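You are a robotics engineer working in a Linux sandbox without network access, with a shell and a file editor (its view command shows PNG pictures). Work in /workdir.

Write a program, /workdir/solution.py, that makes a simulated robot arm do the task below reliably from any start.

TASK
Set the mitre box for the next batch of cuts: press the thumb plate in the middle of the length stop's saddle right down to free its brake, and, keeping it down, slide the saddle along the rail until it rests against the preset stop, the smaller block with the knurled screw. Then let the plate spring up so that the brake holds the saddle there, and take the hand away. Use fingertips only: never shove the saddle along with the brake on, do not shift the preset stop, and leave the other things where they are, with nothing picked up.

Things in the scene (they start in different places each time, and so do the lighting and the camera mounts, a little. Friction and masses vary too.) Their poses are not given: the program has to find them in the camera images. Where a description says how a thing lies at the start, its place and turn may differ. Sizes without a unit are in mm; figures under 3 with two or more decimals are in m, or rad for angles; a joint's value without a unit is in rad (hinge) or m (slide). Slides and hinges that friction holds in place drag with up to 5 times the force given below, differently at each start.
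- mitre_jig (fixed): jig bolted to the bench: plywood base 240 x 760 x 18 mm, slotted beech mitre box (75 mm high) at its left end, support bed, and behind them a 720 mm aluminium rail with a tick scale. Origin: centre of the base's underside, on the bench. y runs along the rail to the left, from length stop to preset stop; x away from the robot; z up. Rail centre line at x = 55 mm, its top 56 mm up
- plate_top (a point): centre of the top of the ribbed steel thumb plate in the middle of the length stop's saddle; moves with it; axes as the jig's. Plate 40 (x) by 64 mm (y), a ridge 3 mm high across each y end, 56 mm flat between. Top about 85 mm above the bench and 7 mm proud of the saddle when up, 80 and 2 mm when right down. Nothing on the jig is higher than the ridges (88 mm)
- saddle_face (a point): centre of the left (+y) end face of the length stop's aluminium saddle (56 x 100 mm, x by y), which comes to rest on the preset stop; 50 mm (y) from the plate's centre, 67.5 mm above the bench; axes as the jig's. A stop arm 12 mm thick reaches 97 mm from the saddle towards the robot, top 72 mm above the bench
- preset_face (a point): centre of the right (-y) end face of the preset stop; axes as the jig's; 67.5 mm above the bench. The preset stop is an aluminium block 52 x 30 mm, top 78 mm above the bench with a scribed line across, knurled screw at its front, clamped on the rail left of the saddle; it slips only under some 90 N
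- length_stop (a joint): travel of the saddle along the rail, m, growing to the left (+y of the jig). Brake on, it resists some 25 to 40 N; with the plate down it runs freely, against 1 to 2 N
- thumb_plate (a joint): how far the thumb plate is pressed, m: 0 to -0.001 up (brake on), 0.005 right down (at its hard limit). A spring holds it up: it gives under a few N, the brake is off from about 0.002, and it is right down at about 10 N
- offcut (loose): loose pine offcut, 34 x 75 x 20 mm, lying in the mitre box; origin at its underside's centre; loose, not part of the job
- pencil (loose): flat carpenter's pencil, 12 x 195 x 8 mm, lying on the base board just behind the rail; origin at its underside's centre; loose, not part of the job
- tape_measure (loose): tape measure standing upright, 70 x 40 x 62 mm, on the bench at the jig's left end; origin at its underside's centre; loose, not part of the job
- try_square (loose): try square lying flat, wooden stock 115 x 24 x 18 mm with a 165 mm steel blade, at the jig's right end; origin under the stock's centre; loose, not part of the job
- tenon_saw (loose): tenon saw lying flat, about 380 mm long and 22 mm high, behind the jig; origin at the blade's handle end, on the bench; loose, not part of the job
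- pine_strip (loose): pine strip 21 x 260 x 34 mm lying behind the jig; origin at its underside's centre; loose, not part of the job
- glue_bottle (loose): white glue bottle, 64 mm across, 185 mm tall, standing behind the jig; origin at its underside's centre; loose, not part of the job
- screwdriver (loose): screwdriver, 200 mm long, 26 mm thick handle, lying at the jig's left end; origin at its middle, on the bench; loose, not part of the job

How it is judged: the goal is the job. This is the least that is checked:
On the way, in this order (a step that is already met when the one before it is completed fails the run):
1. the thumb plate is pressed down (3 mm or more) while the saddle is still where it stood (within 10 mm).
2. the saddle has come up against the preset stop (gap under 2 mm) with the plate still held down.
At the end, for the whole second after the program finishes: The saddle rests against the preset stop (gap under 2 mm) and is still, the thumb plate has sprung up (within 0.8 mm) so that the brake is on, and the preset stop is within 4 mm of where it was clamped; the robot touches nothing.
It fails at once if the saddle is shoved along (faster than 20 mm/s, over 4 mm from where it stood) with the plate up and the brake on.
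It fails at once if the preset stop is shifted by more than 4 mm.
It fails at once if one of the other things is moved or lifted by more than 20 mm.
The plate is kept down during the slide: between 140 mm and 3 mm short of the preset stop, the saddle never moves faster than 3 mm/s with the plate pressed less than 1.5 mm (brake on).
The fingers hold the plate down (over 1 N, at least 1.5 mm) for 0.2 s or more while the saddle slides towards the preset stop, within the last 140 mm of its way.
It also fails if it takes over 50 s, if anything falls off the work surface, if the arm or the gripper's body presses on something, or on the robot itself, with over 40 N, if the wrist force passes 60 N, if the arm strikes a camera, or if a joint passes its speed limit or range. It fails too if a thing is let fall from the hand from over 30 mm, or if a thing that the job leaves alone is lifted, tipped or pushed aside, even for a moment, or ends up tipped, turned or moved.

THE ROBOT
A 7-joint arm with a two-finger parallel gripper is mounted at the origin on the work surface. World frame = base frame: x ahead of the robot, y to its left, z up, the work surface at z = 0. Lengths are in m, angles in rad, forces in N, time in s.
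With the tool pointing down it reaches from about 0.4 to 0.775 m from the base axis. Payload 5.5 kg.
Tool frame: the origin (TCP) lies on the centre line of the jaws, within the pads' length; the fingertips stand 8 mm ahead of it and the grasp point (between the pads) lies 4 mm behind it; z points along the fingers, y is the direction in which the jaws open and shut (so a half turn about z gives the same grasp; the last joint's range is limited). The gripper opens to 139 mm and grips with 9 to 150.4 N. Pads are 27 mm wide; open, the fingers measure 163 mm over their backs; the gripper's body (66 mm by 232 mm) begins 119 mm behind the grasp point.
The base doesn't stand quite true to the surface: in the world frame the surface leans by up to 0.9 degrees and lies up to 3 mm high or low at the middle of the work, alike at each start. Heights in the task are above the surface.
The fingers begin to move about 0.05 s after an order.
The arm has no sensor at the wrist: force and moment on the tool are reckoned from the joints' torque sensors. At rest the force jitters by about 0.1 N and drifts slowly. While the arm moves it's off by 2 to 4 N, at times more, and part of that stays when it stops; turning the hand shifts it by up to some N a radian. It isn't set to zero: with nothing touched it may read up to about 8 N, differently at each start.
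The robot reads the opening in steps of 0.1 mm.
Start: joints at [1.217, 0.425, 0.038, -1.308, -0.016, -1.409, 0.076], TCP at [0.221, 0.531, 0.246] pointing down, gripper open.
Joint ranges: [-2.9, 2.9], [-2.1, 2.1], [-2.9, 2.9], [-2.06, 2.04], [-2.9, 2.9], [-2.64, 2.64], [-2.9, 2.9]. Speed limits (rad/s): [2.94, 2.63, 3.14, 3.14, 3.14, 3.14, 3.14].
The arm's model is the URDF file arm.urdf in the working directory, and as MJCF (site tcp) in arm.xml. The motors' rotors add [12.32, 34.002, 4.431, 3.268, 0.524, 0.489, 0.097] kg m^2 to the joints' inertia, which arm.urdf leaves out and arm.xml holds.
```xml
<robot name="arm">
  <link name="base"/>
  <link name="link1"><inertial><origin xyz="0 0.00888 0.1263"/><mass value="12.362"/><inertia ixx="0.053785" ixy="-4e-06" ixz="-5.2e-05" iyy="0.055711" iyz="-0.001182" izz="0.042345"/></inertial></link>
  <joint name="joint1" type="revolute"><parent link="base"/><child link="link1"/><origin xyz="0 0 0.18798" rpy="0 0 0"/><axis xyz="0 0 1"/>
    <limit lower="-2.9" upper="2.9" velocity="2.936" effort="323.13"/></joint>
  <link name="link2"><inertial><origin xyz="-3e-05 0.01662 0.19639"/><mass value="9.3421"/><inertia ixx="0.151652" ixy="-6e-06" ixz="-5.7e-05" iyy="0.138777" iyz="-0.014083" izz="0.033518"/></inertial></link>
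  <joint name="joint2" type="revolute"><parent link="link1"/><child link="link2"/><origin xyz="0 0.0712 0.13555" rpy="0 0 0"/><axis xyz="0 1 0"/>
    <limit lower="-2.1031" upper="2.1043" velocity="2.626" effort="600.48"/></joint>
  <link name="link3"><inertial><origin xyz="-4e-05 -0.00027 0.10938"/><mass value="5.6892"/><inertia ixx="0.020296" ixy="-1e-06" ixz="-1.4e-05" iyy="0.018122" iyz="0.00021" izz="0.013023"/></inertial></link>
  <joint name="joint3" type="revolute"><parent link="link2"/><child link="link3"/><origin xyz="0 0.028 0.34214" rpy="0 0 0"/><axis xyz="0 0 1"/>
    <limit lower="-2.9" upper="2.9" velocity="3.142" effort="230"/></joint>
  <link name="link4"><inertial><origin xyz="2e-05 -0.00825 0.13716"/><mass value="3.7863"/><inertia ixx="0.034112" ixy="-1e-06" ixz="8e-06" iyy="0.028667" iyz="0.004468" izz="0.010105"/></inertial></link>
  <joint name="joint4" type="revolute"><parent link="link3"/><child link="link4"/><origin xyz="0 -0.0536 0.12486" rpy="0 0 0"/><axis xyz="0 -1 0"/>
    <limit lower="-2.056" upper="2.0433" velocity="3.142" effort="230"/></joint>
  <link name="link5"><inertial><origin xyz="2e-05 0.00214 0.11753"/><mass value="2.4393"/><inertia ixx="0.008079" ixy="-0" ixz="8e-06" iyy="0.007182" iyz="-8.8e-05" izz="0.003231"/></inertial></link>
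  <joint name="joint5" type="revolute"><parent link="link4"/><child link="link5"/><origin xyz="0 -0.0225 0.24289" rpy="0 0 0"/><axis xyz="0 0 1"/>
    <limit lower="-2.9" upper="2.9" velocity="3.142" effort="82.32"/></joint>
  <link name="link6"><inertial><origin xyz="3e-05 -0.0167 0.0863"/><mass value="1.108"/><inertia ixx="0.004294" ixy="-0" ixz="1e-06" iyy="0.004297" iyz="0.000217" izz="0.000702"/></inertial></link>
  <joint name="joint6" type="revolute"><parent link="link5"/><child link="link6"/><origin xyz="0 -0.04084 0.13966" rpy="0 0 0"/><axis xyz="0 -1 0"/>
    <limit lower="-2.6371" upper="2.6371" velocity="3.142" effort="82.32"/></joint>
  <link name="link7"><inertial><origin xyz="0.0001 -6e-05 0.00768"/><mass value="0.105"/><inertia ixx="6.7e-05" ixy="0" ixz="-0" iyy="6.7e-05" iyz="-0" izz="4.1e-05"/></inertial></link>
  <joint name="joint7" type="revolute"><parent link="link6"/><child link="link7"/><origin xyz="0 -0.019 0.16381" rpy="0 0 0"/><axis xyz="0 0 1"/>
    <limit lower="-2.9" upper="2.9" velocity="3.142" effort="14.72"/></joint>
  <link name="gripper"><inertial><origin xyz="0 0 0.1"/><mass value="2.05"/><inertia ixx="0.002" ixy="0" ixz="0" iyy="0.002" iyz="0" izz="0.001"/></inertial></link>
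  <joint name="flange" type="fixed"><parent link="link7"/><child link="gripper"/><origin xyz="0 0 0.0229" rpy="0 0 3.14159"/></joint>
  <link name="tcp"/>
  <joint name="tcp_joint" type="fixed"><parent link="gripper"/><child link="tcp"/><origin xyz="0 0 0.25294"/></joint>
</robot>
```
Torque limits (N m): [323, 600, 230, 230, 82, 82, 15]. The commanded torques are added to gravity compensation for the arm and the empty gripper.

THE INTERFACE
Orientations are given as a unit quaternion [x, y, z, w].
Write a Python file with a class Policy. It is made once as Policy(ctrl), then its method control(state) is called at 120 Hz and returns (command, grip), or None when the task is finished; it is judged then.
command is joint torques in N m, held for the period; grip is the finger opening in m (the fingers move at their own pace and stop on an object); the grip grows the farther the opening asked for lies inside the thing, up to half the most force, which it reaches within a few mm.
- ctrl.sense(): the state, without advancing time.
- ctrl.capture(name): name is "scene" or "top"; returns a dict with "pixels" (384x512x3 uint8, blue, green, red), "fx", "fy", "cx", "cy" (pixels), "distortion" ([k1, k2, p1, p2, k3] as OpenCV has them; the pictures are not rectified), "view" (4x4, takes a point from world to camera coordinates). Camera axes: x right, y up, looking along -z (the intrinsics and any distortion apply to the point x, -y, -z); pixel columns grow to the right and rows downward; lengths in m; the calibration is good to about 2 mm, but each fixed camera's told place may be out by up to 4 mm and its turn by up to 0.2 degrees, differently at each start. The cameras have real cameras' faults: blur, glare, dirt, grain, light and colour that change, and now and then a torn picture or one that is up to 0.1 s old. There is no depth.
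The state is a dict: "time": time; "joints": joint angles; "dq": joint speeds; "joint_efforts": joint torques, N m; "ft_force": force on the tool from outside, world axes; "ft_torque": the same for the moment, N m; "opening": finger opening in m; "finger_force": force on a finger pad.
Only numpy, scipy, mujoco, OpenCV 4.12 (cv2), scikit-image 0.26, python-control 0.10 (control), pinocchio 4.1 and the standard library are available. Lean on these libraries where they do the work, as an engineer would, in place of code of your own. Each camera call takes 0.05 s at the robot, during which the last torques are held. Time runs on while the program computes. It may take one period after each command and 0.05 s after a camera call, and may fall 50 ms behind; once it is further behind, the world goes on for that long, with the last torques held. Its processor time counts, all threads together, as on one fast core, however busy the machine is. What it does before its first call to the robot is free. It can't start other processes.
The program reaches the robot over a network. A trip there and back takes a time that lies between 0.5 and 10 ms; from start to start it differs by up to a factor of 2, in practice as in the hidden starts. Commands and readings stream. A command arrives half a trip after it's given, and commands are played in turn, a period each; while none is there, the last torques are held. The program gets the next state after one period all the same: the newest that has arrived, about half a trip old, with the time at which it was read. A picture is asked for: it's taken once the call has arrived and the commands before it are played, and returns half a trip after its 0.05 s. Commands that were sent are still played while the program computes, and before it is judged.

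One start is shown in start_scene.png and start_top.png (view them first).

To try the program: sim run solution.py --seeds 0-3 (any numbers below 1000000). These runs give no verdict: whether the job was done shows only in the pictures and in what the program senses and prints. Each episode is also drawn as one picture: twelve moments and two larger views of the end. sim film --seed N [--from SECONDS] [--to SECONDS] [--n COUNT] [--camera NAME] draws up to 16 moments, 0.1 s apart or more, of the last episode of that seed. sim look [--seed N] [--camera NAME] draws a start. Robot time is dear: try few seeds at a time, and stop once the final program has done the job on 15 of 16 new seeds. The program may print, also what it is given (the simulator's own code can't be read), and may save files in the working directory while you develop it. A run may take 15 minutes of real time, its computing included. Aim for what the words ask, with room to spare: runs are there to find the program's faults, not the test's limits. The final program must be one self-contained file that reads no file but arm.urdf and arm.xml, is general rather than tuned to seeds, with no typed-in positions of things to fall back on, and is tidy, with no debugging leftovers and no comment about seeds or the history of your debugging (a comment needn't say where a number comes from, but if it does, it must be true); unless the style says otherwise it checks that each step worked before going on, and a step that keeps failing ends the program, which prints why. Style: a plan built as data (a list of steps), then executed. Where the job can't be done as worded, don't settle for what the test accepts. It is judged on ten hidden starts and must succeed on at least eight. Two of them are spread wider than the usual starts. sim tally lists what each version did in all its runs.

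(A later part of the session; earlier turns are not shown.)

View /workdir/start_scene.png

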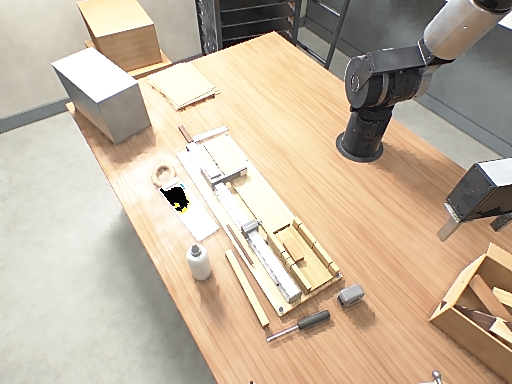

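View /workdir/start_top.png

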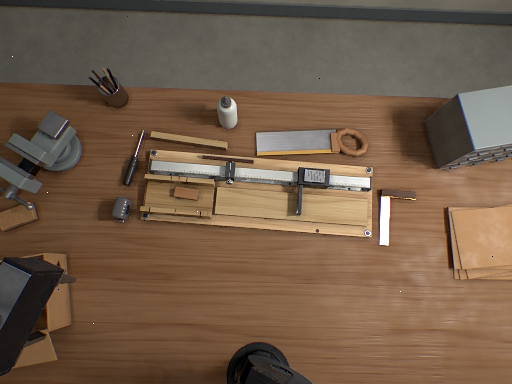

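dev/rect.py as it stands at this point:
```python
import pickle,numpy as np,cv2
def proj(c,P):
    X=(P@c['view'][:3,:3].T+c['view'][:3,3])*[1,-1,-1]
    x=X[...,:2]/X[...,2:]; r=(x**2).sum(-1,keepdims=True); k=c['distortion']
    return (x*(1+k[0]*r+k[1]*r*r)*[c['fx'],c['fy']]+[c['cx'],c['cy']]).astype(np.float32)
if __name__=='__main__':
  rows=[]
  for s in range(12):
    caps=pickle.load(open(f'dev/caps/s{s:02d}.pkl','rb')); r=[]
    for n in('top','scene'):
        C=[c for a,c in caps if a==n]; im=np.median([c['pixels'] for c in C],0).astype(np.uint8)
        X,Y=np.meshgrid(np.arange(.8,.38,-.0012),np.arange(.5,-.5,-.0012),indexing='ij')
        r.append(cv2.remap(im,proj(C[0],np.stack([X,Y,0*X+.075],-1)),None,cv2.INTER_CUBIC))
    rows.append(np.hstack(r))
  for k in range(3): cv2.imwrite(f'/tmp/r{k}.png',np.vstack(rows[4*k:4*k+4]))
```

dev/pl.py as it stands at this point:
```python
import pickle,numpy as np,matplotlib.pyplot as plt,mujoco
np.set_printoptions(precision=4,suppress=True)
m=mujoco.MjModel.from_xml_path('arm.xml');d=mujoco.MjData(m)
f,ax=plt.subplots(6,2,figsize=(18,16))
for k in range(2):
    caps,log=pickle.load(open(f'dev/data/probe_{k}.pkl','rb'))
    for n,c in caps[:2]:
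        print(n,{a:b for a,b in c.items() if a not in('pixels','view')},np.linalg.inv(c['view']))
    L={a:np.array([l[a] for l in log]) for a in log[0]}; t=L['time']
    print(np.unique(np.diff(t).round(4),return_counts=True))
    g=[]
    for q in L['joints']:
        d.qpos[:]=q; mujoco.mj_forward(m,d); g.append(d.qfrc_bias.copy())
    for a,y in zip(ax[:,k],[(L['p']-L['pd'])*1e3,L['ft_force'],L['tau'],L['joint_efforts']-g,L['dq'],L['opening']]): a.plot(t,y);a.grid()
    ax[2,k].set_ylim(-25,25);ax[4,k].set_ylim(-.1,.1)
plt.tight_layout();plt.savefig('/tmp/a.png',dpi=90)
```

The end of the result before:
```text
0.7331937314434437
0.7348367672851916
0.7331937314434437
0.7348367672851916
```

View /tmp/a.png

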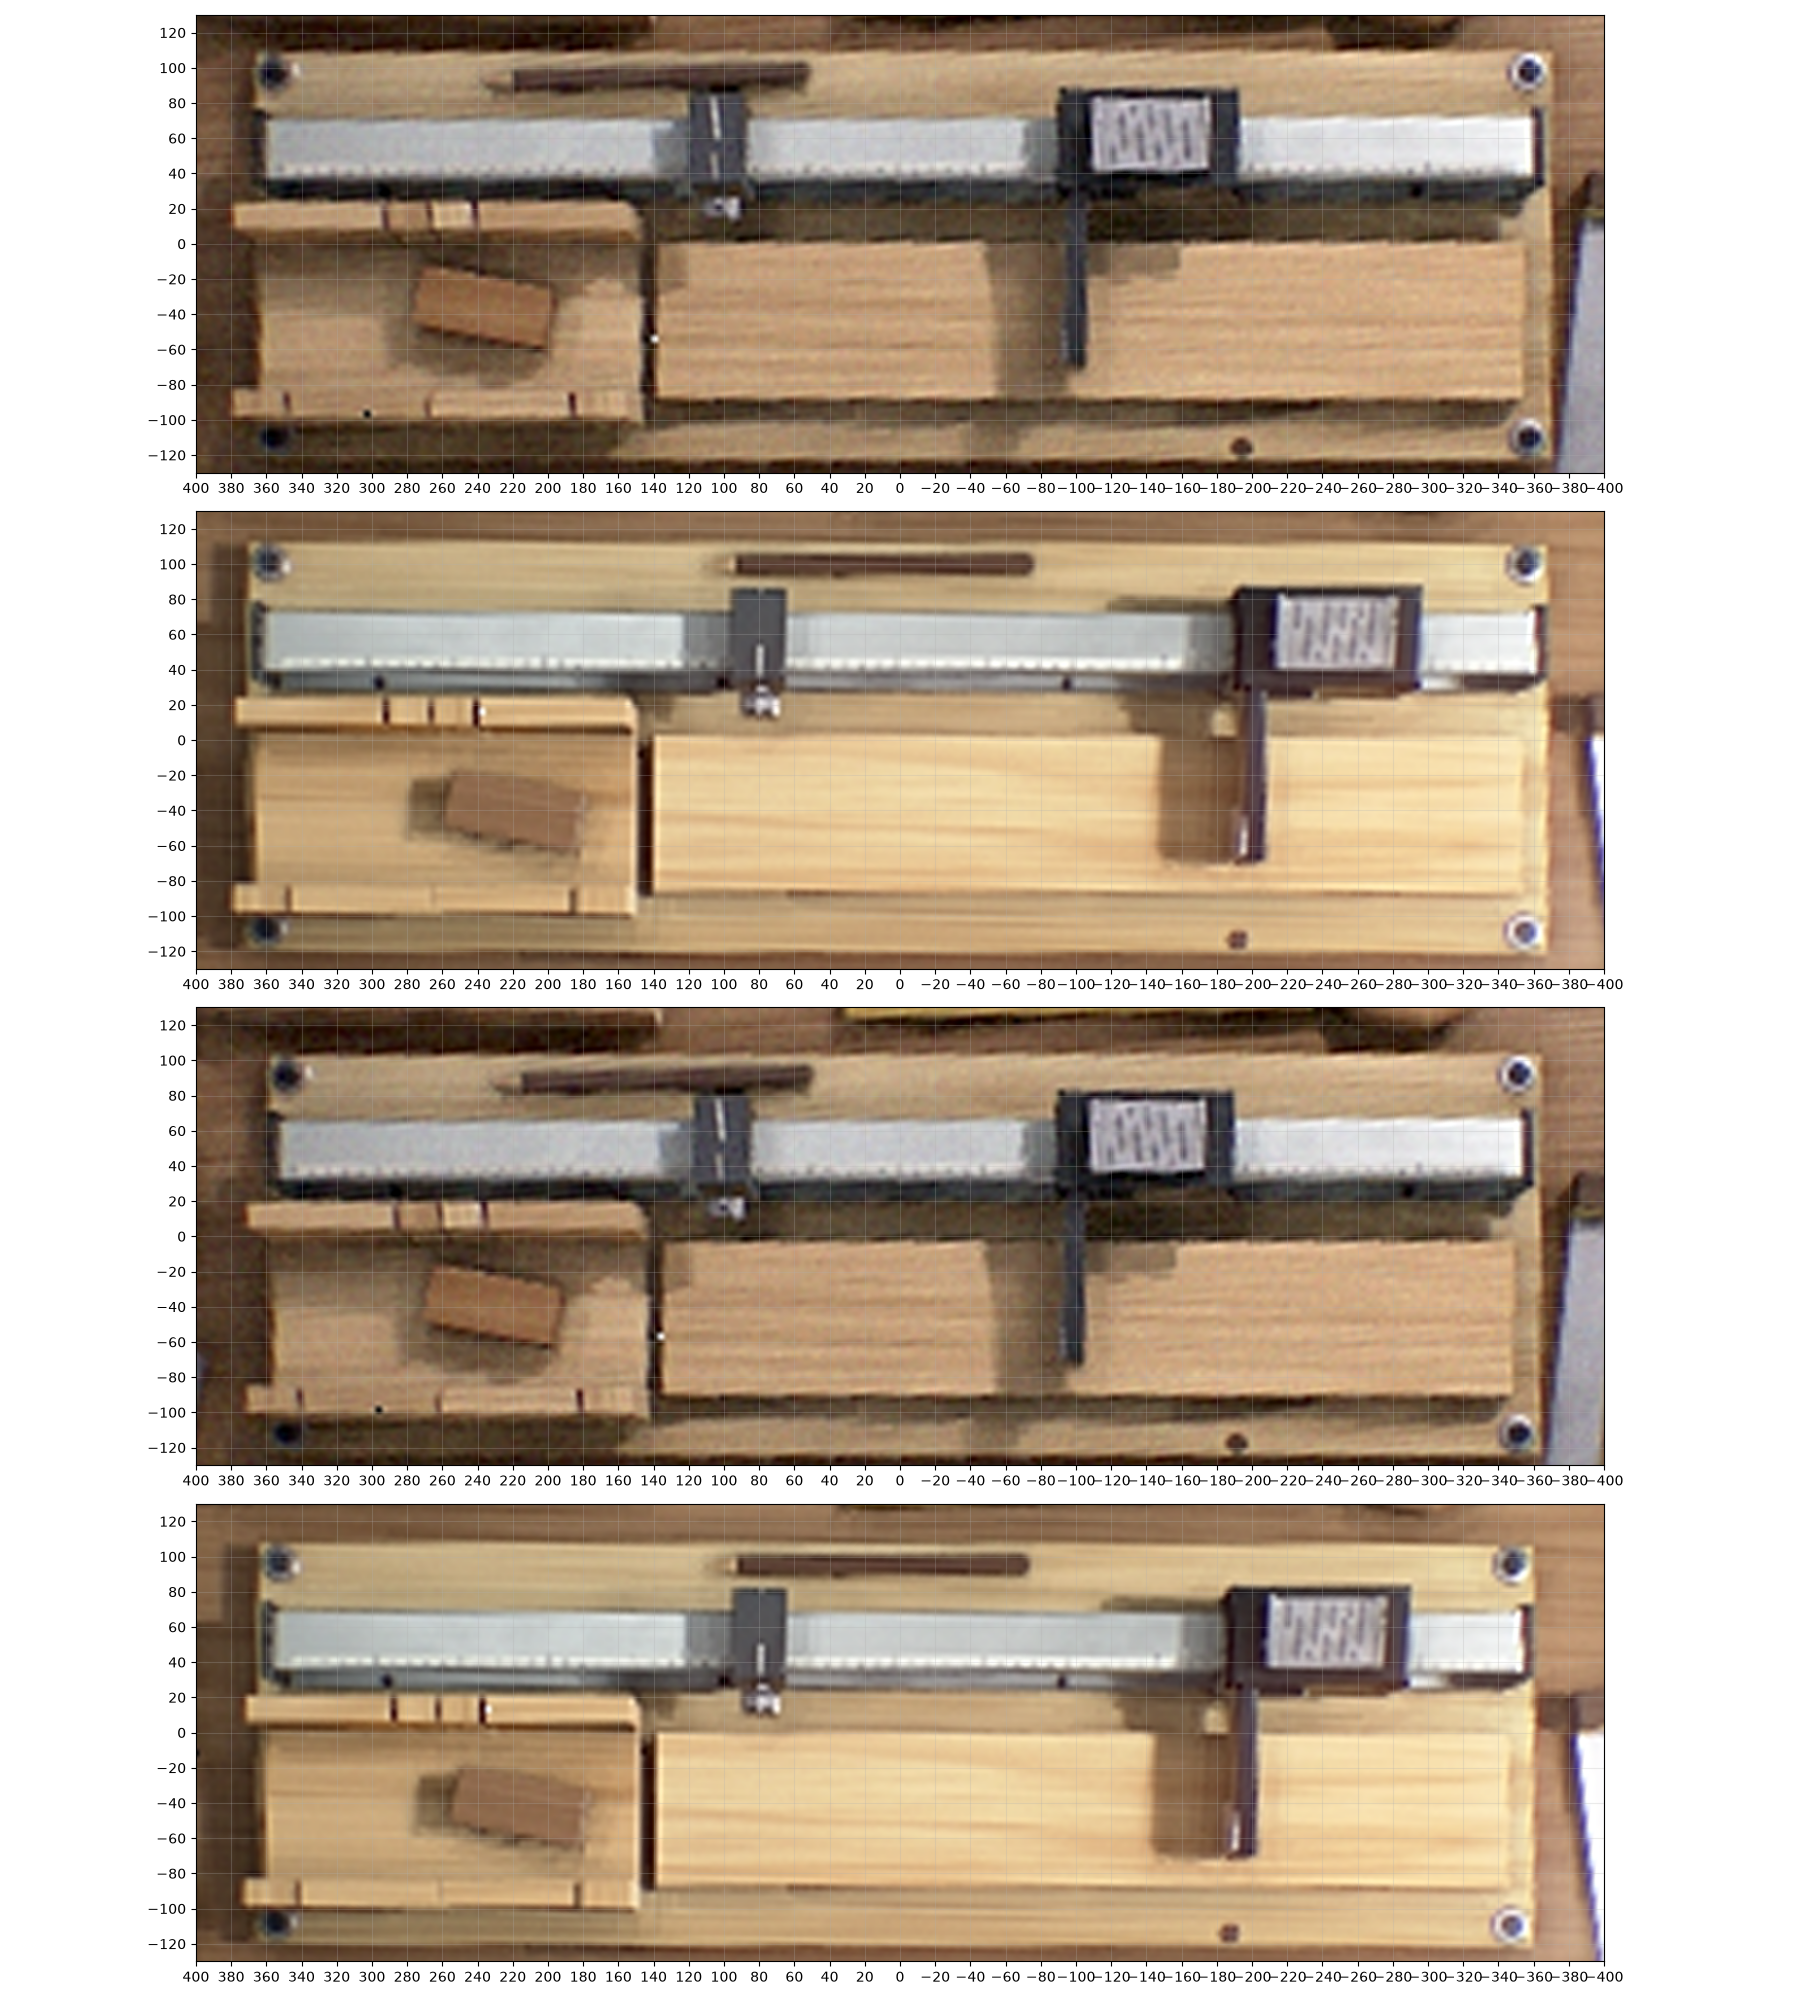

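```bash
cd /workdir; cat > solution.py <<'E'
"""Slide the mitre jig's length stop up to the preset stop.

The rail, the saddle and the preset stop are found by matching shaded sketches of
them against rectified pictures. The shut fingertips then hold the thumb plate down
under force control and draw the saddle along until the preset stop is felt.
The job is the list PLAN at the end of the file; Policy executes it.
"""
from collections import deque, namedtuple
from dataclasses import dataclass

import cv2
import mujoco
import numpy as np
from scipy.spatial.transform import Rotation

cv2.setNumThreads(1)

DT = 1 / 120
UP = np.array([0.0, 0.0, 1.0])

# Geometry, m
FINGERTIP = 0.008           # fingertips ahead of the TCP
RAIL_HALF_LENGTH = 0.360
RAIL_TOP = 0.056
BLOCK_TOP = 0.078           # saddle and preset stop
PLATE_TOP = 0.085
SADDLE_HALF = 0.050
PRESET_HALF = 0.015
REACH = (0.38, 0.80)


class StepFailed(Exception):
    """A step did not have its effect; the message says why."""


def require(condition, why):
    if not condition:
        raise StepFailed(why)


def yaw_matrix(yaw):
    return Rotation.from_euler("z", yaw).as_matrix()


# --------------------------------------------------------------------------- vision

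# A box: its extent in the jig's axes, and the brightness of its top and its sides.
Box = namedtuple("Box", "x y z top side")
WOOD = 0.7
RAIL_SECTION = dict(x=(-0.017, 0.017), z=(0.018, RAIL_TOP))
RAIL = [Box(y=(-0.366, 0.366), top=0.2, side=0.2, **RAIL_SECTION),
        Box(y=(-RAIL_HALF_LENGTH, RAIL_HALF_LENGTH), top=0.95, side=0.4, **RAIL_SECTION)]
SADDLE = [Box((-0.125, -0.028), (0.034, 0.046), (0.045, 0.072), 0.25, 0.2),
          Box((-0.028, 0.028), (-SADDLE_HALF, SADDLE_HALF), (0.050, BLOCK_TOP), 0.2, 0.15),
          Box((-0.020, 0.020), (-0.032, 0.032), (BLOCK_TOP, PLATE_TOP), 0.75, 0.3)]
PRESET = [Box((-0.026, 0.026), (-PRESET_HALF, PRESET_HALF), (0.050, BLOCK_TOP), 0.25, 0.2)]
RAIL_UNDER_BLOCK = [Box(y=(-0.2, 0.2), top=0.9, side=0.45, **RAIL_SECTION)]

# What to look for: its boxes, the height of the plane it is matched in, the (x, y)
# extent of the patch compared, and the channels compared (0 brightness, 1 greyness).
Target = namedtuple("Target", "boxes height patch channels")
RAIL_TARGET = Target(RAIL, RAIL_TOP, ((-0.048, 0.048), (-0.380, 0.380)), (0, 1))
SADDLE_TARGET = Target(RAIL_UNDER_BLOCK + SADDLE, BLOCK_TOP,
                       ((-0.132, 0.036), (-0.060, 0.060)), (0,))
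PRESET_TARGET = Target(RAIL_UNDER_BLOCK + PRESET, BLOCK_TOP,
                       ((-0.020, 0.032), (-0.036, 0.036)), (0,))

Match = namedtuple("Match", "score origin yaw")


@dataclass
class Sighting:
    """The jig as one camera sees it; points are in the world, at bench level."""
    score: float
    yaw: float
    plate: np.ndarray
    preset: np.ndarray

    @property
    def along(self):
        return yaw_matrix(self.yaw)[:, 1]

    @property
    def gap(self):
        return (self.preset - self.plate) @ self.along - SADDLE_HALF - PRESET_HALF


class View:
    """The median of several pictures from one camera, with its calibration."""

    def __init__(self, shots):
        shot = shots[-1]
        blue, green, red = cv2.split(
            np.median([s["pixels"] for s in shots], axis=0).astype(np.float32))
        brightness = np.sqrt((blue + green + red) / 765)
        greyness = (blue - red) / (blue + red + 40)
        self.image = cv2.merge([brightness, greyness])
        self.to_camera = np.diag([1.0, -1.0, -1.0]) @ np.asarray(shot["view"])[:3]
        self.eye = np.linalg.inv(shot["view"])[:3, 3]
        self.intrinsics = np.array([[shot["fx"], 0, shot["cx"]],
                                    [0, shot["fy"], shot["cy"]], [0, 0, 1.0]])
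        self.image = cv2.undistort(self.image, self.intrinsics, np.asarray(shot["distortion"]))

    def rectify(self, origin, yaw, height, corner, shape, cell):
        """Resample onto a level plane: rows along the frame's x, columns along its y."""
        axes = yaw_matrix(yaw)
        first = origin + axes @ [*corner, height]
        plane = np.vstack([np.c_[axes[:, 1] * cell, axes[:, 0] * cell, first], [0, 0, 1]])
        return cv2.warpPerspective(
            self.image, self.intrinsics @ self.to_camera @ plane, shape[::-1],
            flags=cv2.INTER_LINEAR | cv2.WARP_INVERSE_MAP, borderMode=cv2.BORDER_REPLICATE)

    def sketch(self, target, origin, yaw, cell):
        """How the target would look, rectified, if it stood at this pose."""
        fine = 3
        corner, far = np.transpose(target.patch)
        shape = np.round((far - corner) / cell).astype(int) + 1
        canvas = np.full((*shape * fine, 2), (WOOD, 0), np.float32)
        eye = yaw_matrix(yaw).T @ (self.eye - origin)
        for box in target.boxes:
            for levels, shade in ((box.z, box.side), (box.z[1:], box.top)):
                points = np.array([(x, y, z) for x in box.x for y in box.y for z in levels])
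                seen = eye + (points - eye) * (eye[2] - target.height) / (eye[2] - points[:, 2:])
                pixels = ((seen[:, :2] - corner) / cell + 0.5) * fine - 0.5
                outline = cv2.convexHull(np.round(pixels[:, ::-1]).astype(np.int32))
                cv2.fillConvexPoly(canvas, outline, (shade, 1))
        small = cv2.resize(canvas, tuple(shape[::-1]), interpolation=cv2.INTER_AREA)
        return cv2.GaussianBlur(small, (0, 0), 0.0015 / cell)

    def match(self, target, origin, yaw, across, along, cell):
        """The best place for the target within the given ranges of shift from origin."""
        sketch = self.sketch(target, origin, yaw, cell)
        low, high = np.transpose([across, along])
        shape = sketch.shape[:2] + np.round((high - low) / cell).astype(int)
        corner = np.transpose(target.patch)[0] + low
        picture = self.rectify(origin, yaw, target.height, corner, tuple(shape), cell)
        scores = np.mean([cv2.matchTemplate(picture[..., c], sketch[..., c], cv2.TM_CCOEFF_NORMED)
                          for c in target.channels], axis=0)
        best = np.unravel_index(np.argmax(scores), scores.shape)
        shift = low + cell * np.array(best)
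        return Match(float(scores[best]), origin + yaw_matrix(yaw) @ [*shift, 0], yaw)

    def find_rail(self):
        """Search the workspace in front of the robot, coarse to fine."""
        rail = Match(0.0, np.array([np.mean(REACH), 0.0, 0.0]), 0.0)
        for turn, count, span, cell in ((0.70, 41, 0.24, 0.006), (0.04, 17, 0.016, 0.002)):
            rail = max((self.match(RAIL_TARGET, rail.origin, yaw, (-span, span), (-span, span), cell)
                        for yaw in rail.yaw + np.linspace(-turn, turn, count)),
                       key=lambda m: m.score)
        return rail

    def find_block(self, target, rail, along):
        """Search a stretch of the rail for the saddle or the preset stop."""
        rough = self.match(target, rail.origin, rail.yaw, (-0.004, 0.004), along, 0.002)
        return self.match(target, rough.origin, rail.yaw, (-0.004, 0.004), (-0.008, 0.008), 0.001)

    def find_jig(self):
        rail = self.find_rail()
        end = RAIL_HALF_LENGTH - SADDLE_HALF
        saddle = self.find_block(SADDLE_TARGET, rail, (-end - 0.01, end - 0.1))
        saddle_y = (saddle.origin - rail.origin) @ yaw_matrix(rail.yaw)[:, 1]
        preset = self.find_block(PRESET_TARGET, rail, (saddle_y + 0.09, end + 0.01))
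        self.dbg = (rail.score, saddle.score, preset.score)
        return Sighting(min(rail.score, saddle.score, preset.score),
                        rail.yaw, saddle.origin, preset.origin)
E
cat > dev/tv.py <<'E'
import sys,pickle,glob,time,numpy as np,cv2
sys.path[:0]=['.','dev']
from solution import *
from rect import proj
np.set_printoptions(precision=1,suppress=True)
for f in sorted(glob.glob('dev/caps/*.pkl')):
    caps=pickle.load(open(f,'rb')); S=[]
    t=time.process_time()
    for n in('top','scene'):
        v=View([c for a,c in caps if a==n]); S.append(v.find_jig()); print(np.array(v.dbg)*100,end=' ')
    a,b=S
    print(f[-7:],a.plate[:2]*1e3,'yaw %.1f gap %.0f'%(np.degrees(a.yaw),a.gap*1e3),'d',(b.plate-a.plate)[:2]*1e3,(b.preset-a.preset)[:2]*1e3,'%.2f'%np.degrees(b.yaw-a.yaw),'t%.2f'%(time.process_time()-t))
E
python3 dev/tv.py
```

```text
[65.2 69.8 77.8] [54.3 88.2 78.9] s00.pkl [ 462.2 -172.1] yaw -13.8 gap 228 d [-13.   -8.1] [-12.3  -5.2] -0.57 t0.42
[69.4 72.4 78. ] [70.5 85.7 73.3] s01.pkl [ 659.7 -114.9] yaw 12.9 gap 228 d [ 3.9 -4.4] [11.1 -2.8] -0.29 t0.41
[62.  85.4 76.5] [63.1 90.  82.6] s02.pkl [ 546.3 -227.7] yaw 2.6 gap 255 d [-1.3 -1.1] [-1.2  0.9] -0.57 t0.45
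[61.5 77.5 77.7] [66.9 79.7 73.9] s03.pkl [ 599.3 -274.5] yaw -6.0 gap 252 d [-2.1 -5.8] [ 3.4 -3.3] -0.57 t0.40
[64.9 78.5 76.9] [58.4 77.8 79.1] s04.pkl [ 588.1 -263.4] yaw -12.0 gap 190 d [ 1.1 -5.4] [ 6.8 -0.5] -0.57 t0.30
[59.5 80.8 71.5] [57.2 86.9 78.2] s05.pkl [ 505.6 -136.4] yaw -11.7 gap 233 d [-7.3  3.6] [-6.1  2.3] -0.29 t0.40
[71.5 64.  61.5] [55.7 82.9 74.7] s06.pkl [603.3 -69.1] yaw -3.2 gap 177 d [ 2.5 -2.2] [-1.9  1. ] -0.57 t0.40
[56.1 74.  85.9] [60.3 70.7 77.1] s07.pkl [ 618.8 -118.1] yaw 8.0 gap 239 d [-9.2  1.8] [-2.7  2.6] -0.29 t0.40
[65.  82.2 83.5] [57.8 91.7 83.5] s08.pkl [509.4 -87.1] yaw 8.0 gap 165 d [ 0.6 -2.9] [ 4.6 -1.4] -0.29 t0.39
[61.5 77.6 69.1] [62.3 89.  83.7] s09.pkl [ 584.7 -241. ] yaw 4.3 gap 145 d [-5.5 -2.4] [-2.6 -0.2] -0.57 t0.39
[65.7 74.2 74.7] [60.8 83.4 80.2] s10.pkl [ 598.3 -274.6] yaw -10.0 gap 175 d [ 1.8 -1.3] [3.1 0.5] 0.00 t0.41
[52.8 83.6 80.8] [57.1 67.7 72. ] s11.pkl [ 538.9 -193.4] yaw -13.5 gap 304 d [ 1.  -4.4] [ 2.6 -2.8] 0.29 t0.39
```

```bash
cd /workdir; for s in $(seq 24 71); do f=$(sim look --seed $s --camera top | cut -d' ' -f2); mv $f dev/looks/top_$s.png; done; rm pics/look_*
cat > dev/tl.py <<'E'
import sys,pickle,glob,time,numpy as np,cv2
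sys.path[:0]=['.','dev']
from solution import *
import solution as S
np.set_printoptions(precision=0,suppress=True)
c0=dict(pickle.load(open('dev/caps/s00.pkl','rb')))['top']
T=[]
for s in list(range(12,72))+['start']:
    im=cv2.imread(f'dev/looks/top_{s}.png' if s!='start' else 'start_top.png')
    v=View([dict(c0,pixels=im)]); j=v.find_jig(); r=v.find_rail(); al=j.along
    ys=(j.plate-r.origin)@al; yp=(j.preset-r.origin)@al
    def sec(t,rs): return max(v.match(t,r.origin,r.yaw,(-.004,.004),a,.002).score for a in rs if a[1]>a[0])
    print(s,np.array(v.dbg)*100,'2nd',np.array([sec(SADDLE_TARGET,[(-.32,ys-.02),(ys+.02,.21)]),sec(PRESET_TARGET,[(ys+.09,yp-.02),(yp+.02,.32)])])*100,np.array([ys,yp,j.gap])*1e3)
    v.image=im; p=v.rectify(r.origin,r.yaw,.08,(-.13,-.4),(130,530),.0015).copy()
    for o,h in((j.plate,(.02,.032)),(j.preset,(.026,.015))):
        q=yaw_matrix(r.yaw).T@(o-r.origin); a=((q[:2]-h-[-.13,-.4])/.0015).round().astype(int);b=((q[:2]+h-[-.13,-.4])/.0015).round().astype(int)
        cv2.rectangle(p,tuple(a[::-1]),tuple(b[::-1]),(0,255,0),1)
    p=p[::-1,::-1].copy();cv2.putText(p,str(s),(5,120),0,.6,(0,0,255),2);T.append(p)
T+=[0*T[0]]*3
cv2.imwrite('/tmp/a.png',np.vstack([np.hstack(T[4*i:4*i+4]) for i in range(16)]))
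E
python3 dev/tl.py
```

View /tmp/a.png

```text
12 [66. 81. 80.] 2nd [33. 16.] [-211.   54.  200.]
13 [63. 79. 82.] 2nd [42. 16.] [-232.  140.  307.]
14 [63. 72. 77.] 2nd [45. 20.] [-179.   91.  205.]
15 [65. 76. 79.] 2nd [46. 19.] [-176.   54.  165.]
16 [63. 81. 72.] 2nd [40. 17.] [-171.   41.  147.]
17 [68. 71. 81.] 2nd [47. 15.] [-224.   74.  233.]
18 [56. 83. 80.] 2nd [42. 17.] [-134.  100.  169.]
19 [61. 79. 76.] 2nd [43. 21.] [-237.   91.  263.]
20 [59. 77. 65.] 2nd [39. 26.] [-202.   37.  174.]
21 [62. 70. 78.] 2nd [46. 19.] [-179.  139.  253.]
22 [67. 58. 75.] 2nd [45. 14.] [-199.  142.  276.]
23 [64. 69. 77.] 2nd [41. 20.] [-169.  129.  233.]
24 [68. 79. 79.] 2nd [50. 18.] [-183.   96.  214.]
25 [65. 78. 75.] 2nd [45. 23.] [-251.   45.  231.]
26 [56. 78. 72.] 2nd [42. 24.] [-150.   97.  182.]
27 [70. 70. 75.] 2nd [50. 20.] [-143.  117.  195.]
28 [63. 71. 80.] 2nd [37. 23.] [-234.   73.  242.]
29 [64. 75. 70.] 2nd [46. 25.] [-234.   36.  205.]
30 [64. 81. 79.] 2nd [38. 16.] [-163.  127.  225.]
31 [56. 80. 67.] 2nd [44. 23.] [-165.   42.  142.]
32 [63. 75. 81.] 2nd [40. 21.] [-217.  103.  255.]
33 [69. 54. 73.] 2nd [45. 17.] [-183.   76.  194.]
34 [67. 72. 84.] 2nd [44. 14.] [-184.  123.  242.]
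35 [62. 84. 73.] 2nd [46. 29.] [-240.   33.  208.]
36 [65. 80. 77.] 2nd [45. 28.] [-174.   87.  196.]
37 [62. 65. 87.] 2nd [42. 15.] [-213.   81.  229.]
38 [58. 71. 75.] 2nd [41. 25.] [-148.   33.  116.]
39 [63. 74. 77.] 2nd [41. 26.] [-175.  124.  234.]
40 [67. 64. 85.] 2nd [49. 16.] [-172.  130.  237.]
41 [59. 76. 86.] 2nd [44. 17.] [-155.   72.  162.]
42 [63. 77. 71.] 2nd [39. 17.] [-237.  140.  312.]
43 [59. 83. 81.] 2nd [49. 19.] [-183.   61.  179.]
44 [58. 87. 70.] 2nd [48. 25.] [-230.  124.  289.]
45 [62. 70. 72.] 2nd [48. 19.] [-194.  119.  248.]
46 [59. 79. 71.] 2nd [48. 27.] [-142.   43.  120.]
47 [67. 69. 78.] 2nd [44. 18.] [-142.   70.  147.]
48 [59. 78. 68.] 2nd [45. 17.] [-177.  129.  241.]
49 [61. 85. 89.] 2nd [40. 15.] [-177.   31.  143.]
50 [62. 85. 74.] 2nd [40. 20.] [-222.  108.  265.]
51 [62. 63. 74.] 2nd [44. 11.] [-156.   60.  151.]
52 [68. 73. 78.] 2nd [53. 15.] [-187.  137.  259.]
53 [65. 83. 79.] 2nd [41. 25.] [-237.  104.  276.]
54 [60. 82. 84.] 2nd [38. 23.] [-238.   80.  253.]
55 [65. 79. 70.] 2nd [38. 27.] [-186.  119.  240.]
56 [51. 84. 76.] 2nd [46. 21.] [-181.   63.  179.]
57 [62. 82. 76.] 2nd [38. 17.] [-204.   50.  189.]
58 [59. 74. 84.] 2nd [51. 20.] [-149.   51.  135.]
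59 [60. 79. 76.] 2nd [42. 19.] [-229.   50.  214.]
60 [62. 79. 78.] 2nd [41. 21.] [-129.  106.  170.]
61 [68. 70. 76.] 2nd [54. 15.] [-197.  143.  275.]
62 [64. 74. 77.] 2nd [41. 14.] [-179.  122.  236.]
63 [68. 65. 74.] 2nd [40. 21.] [-229.   50.  214.]
64 [60. 80. 78.] 2nd [44. 28.] [-154.   43.  132.]
65 [65. 59. 76.] 2nd [32. 13.] [-148.   97.  180.]
66 [66. 84. 79.] 2nd [46. 17.] [-198.  124.  257.]
67 [67. 64. 82.] 2nd [39. 20.] [-183.   79.  197.]
68 [66. 72. 85.] 2nd [37. 19.] [-229.   74.  238.]
69 [62. 73. 77.] 2nd [32. 15.] [-193.  122.  250.]
70 [64. 75. 77.] 2nd [41. 20.] [-164.   83.  182.]
71 [61. 82. 81.] 2nd [43. 21.] [-223.   39.  197.]
start [66. 78. 75.] 2nd [41. 16.] [-166.  102.  203.]
```

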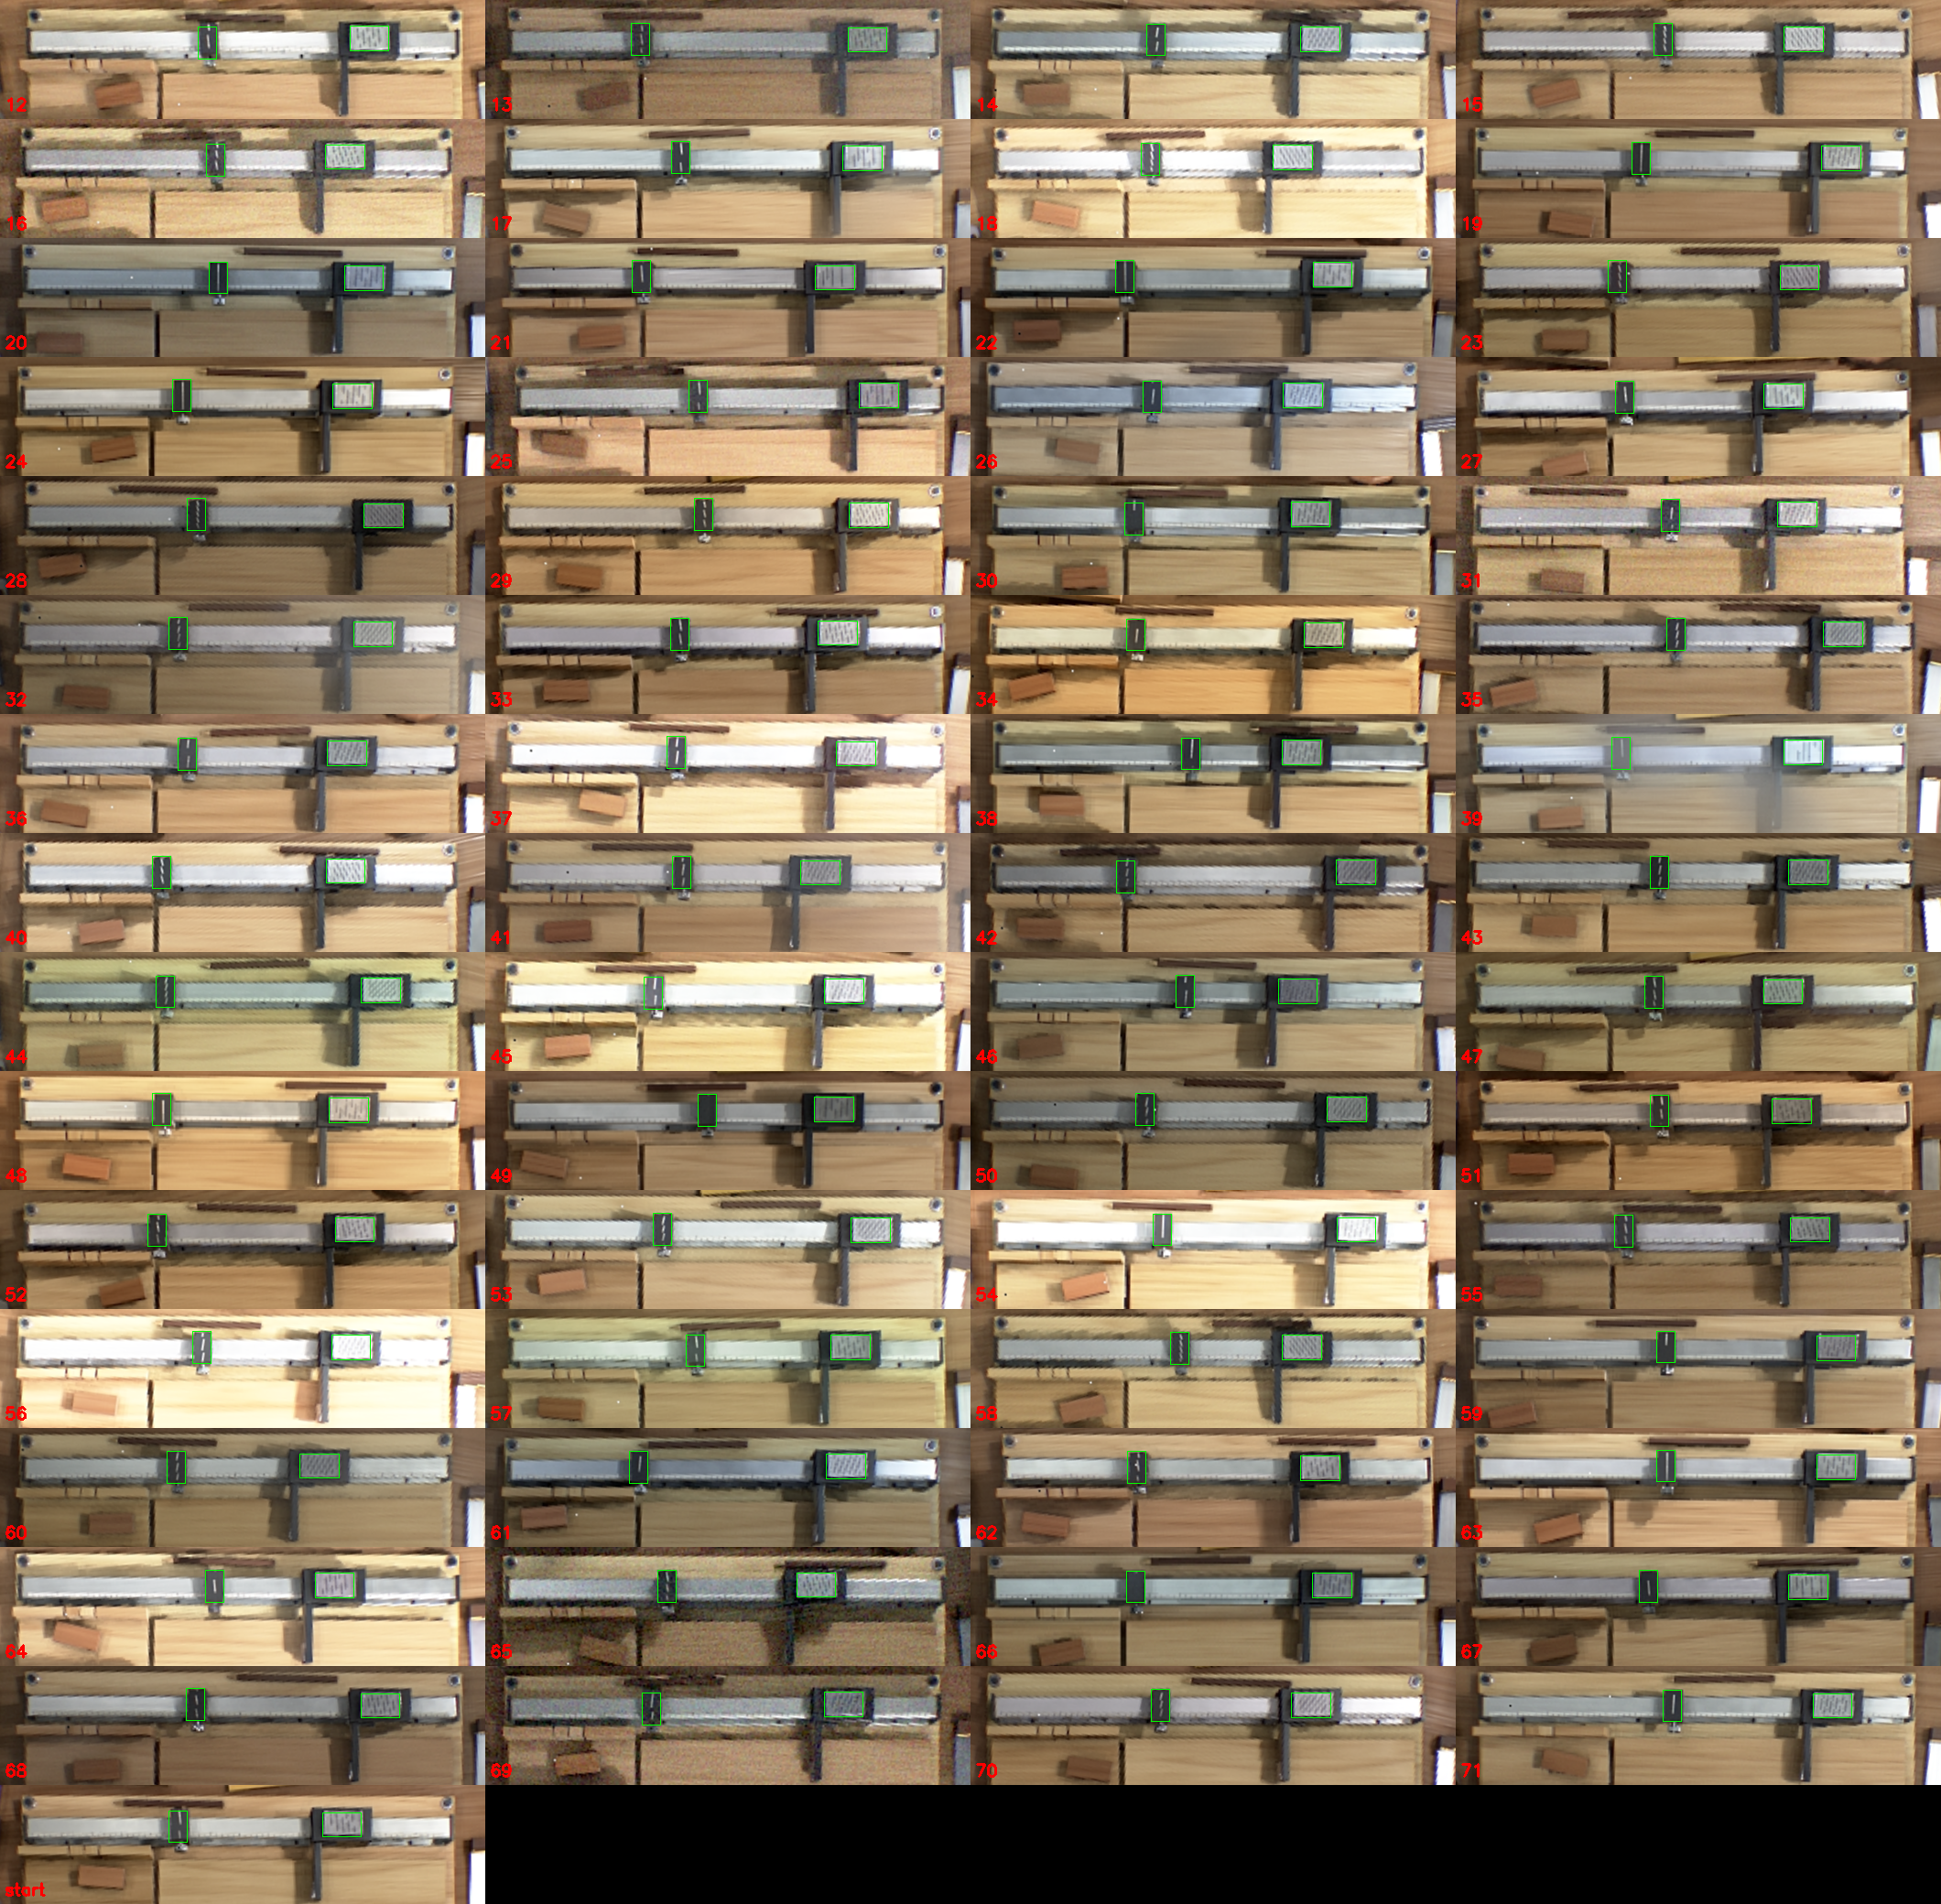

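```bash
cd /workdir; cat > dev/tm.py <<'E'
import sys,pickle,glob,time,numpy as np,cv2
sys.path[:0]=['.','dev']
from solution import *
np.set_printoptions(precision=2,suppress=True)
c0=dict(pickle.load(open('dev/caps/s00.pkl','rb')))['top']
V=[View([dict(c0,pixels=cv2.imread(f'dev/looks/top_{s}.png'))]) for s in range(12,72)]
W=[View([c for a,c in pickle.load(open(f,'rb')) if a=='scene']) for f in sorted(glob.glob('dev/caps/*'))]
for VV in (V,W):
  D=[(v,v.find_jig(),v.find_rail()) for v in VV]
  for patch in [((-.132,.036),(-.06,.06)),((-.026,.034),(-.06,.06)),((-.024,.032),(-.048,.06)),((-.024,.032),(-.06,.048)),((-.024,.028),(-.048,.048))]:
    t=SADDLE_TARGET._replace(patch=patch);R=[]
    for v,j,r in D:
        ys=(j.plate-r.origin)@j.along
        m=v.find_block(t,r,(-.32,.21))
        s=max(v.match(t,r.origin,r.yaw,(-.004,.004),a,.002).score for a in [(-.32,ys-.02),(ys+.02,.21)])
        R.append((m.score,s,m.score-s,*(yaw_matrix(r.yaw).T@(m.origin-j.plate))[:2]*1e3))
    R=np.array(R);print(patch,R.min(0),R.mean(0),R.max(0))
E
python3 dev/tm.py
```

```text
((-0.132, 0.036), (-0.06, 0.06)) [0.54 0.32 0.09 0.   0.  ] [0.75 0.43 0.32 0.   0.  ] [0.87 0.54 0.48 0.   0.  ]
((-0.026, 0.034), (-0.06, 0.06)) [ 0.67  0.38  0.21 -1.   -1.  ] [ 0.83  0.47  0.36  0.38 -0.28] [0.91 0.62 0.49 2.   1.  ]
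((-0.024, 0.032), (-0.048, 0.06)) [  0.54   0.47  -0.02  -6.   -89.  ] [ 0.82  0.56  0.26  0.23 -3.15] [ 0.91  0.75  0.41  2.   98.  ]
((-0.024, 0.032), (-0.06, 0.048)) [ 0.71  0.48  0.13 -2.   -2.  ] [ 0.87  0.56  0.3   0.35 -0.65] [0.94 0.66 0.45 2.   0.  ]
((-0.024, 0.028), (-0.048, 0.048)) [  0.77   0.51  -0.02  -1.   -82.  ] [ 0.88  0.63  0.26  0.1  -2.22] [0.94 0.85 0.39 2.   0.  ]
((-0.132, 0.036), (-0.06, 0.06)) [0.68 0.5  0.11 0.   0.  ] [0.83 0.58 0.25 0.   0.  ] [0.92 0.64 0.33 0.   0.  ]
((-0.026, 0.034), (-0.06, 0.06)) [ 0.69  0.49  0.08 -1.   -5.  ] [ 0.82  0.59  0.23  0.5  -1.75] [0.91 0.69 0.33 2.   0.  ]
((-0.024, 0.032), (-0.048, 0.06)) [ 0.7   0.5   0.12 -1.   -5.  ] [ 0.83  0.6   0.23  0.5  -2.08] [ 0.91  0.73  0.33  2.   -1.  ]
((-0.024, 0.032), (-0.06, 0.048)) [ 0.69  0.4   0.13 -1.   -6.  ] [ 0.81  0.52  0.29  0.5  -1.92] [0.91 0.68 0.42 2.   0.  ]
((-0.024, 0.028), (-0.048, 0.048)) [ 0.67  0.47  0.15 -1.   -7.  ] [ 0.82  0.55  0.27  0.58 -2.42] [ 0.91  0.69  0.45  2.   -1.  ]
```

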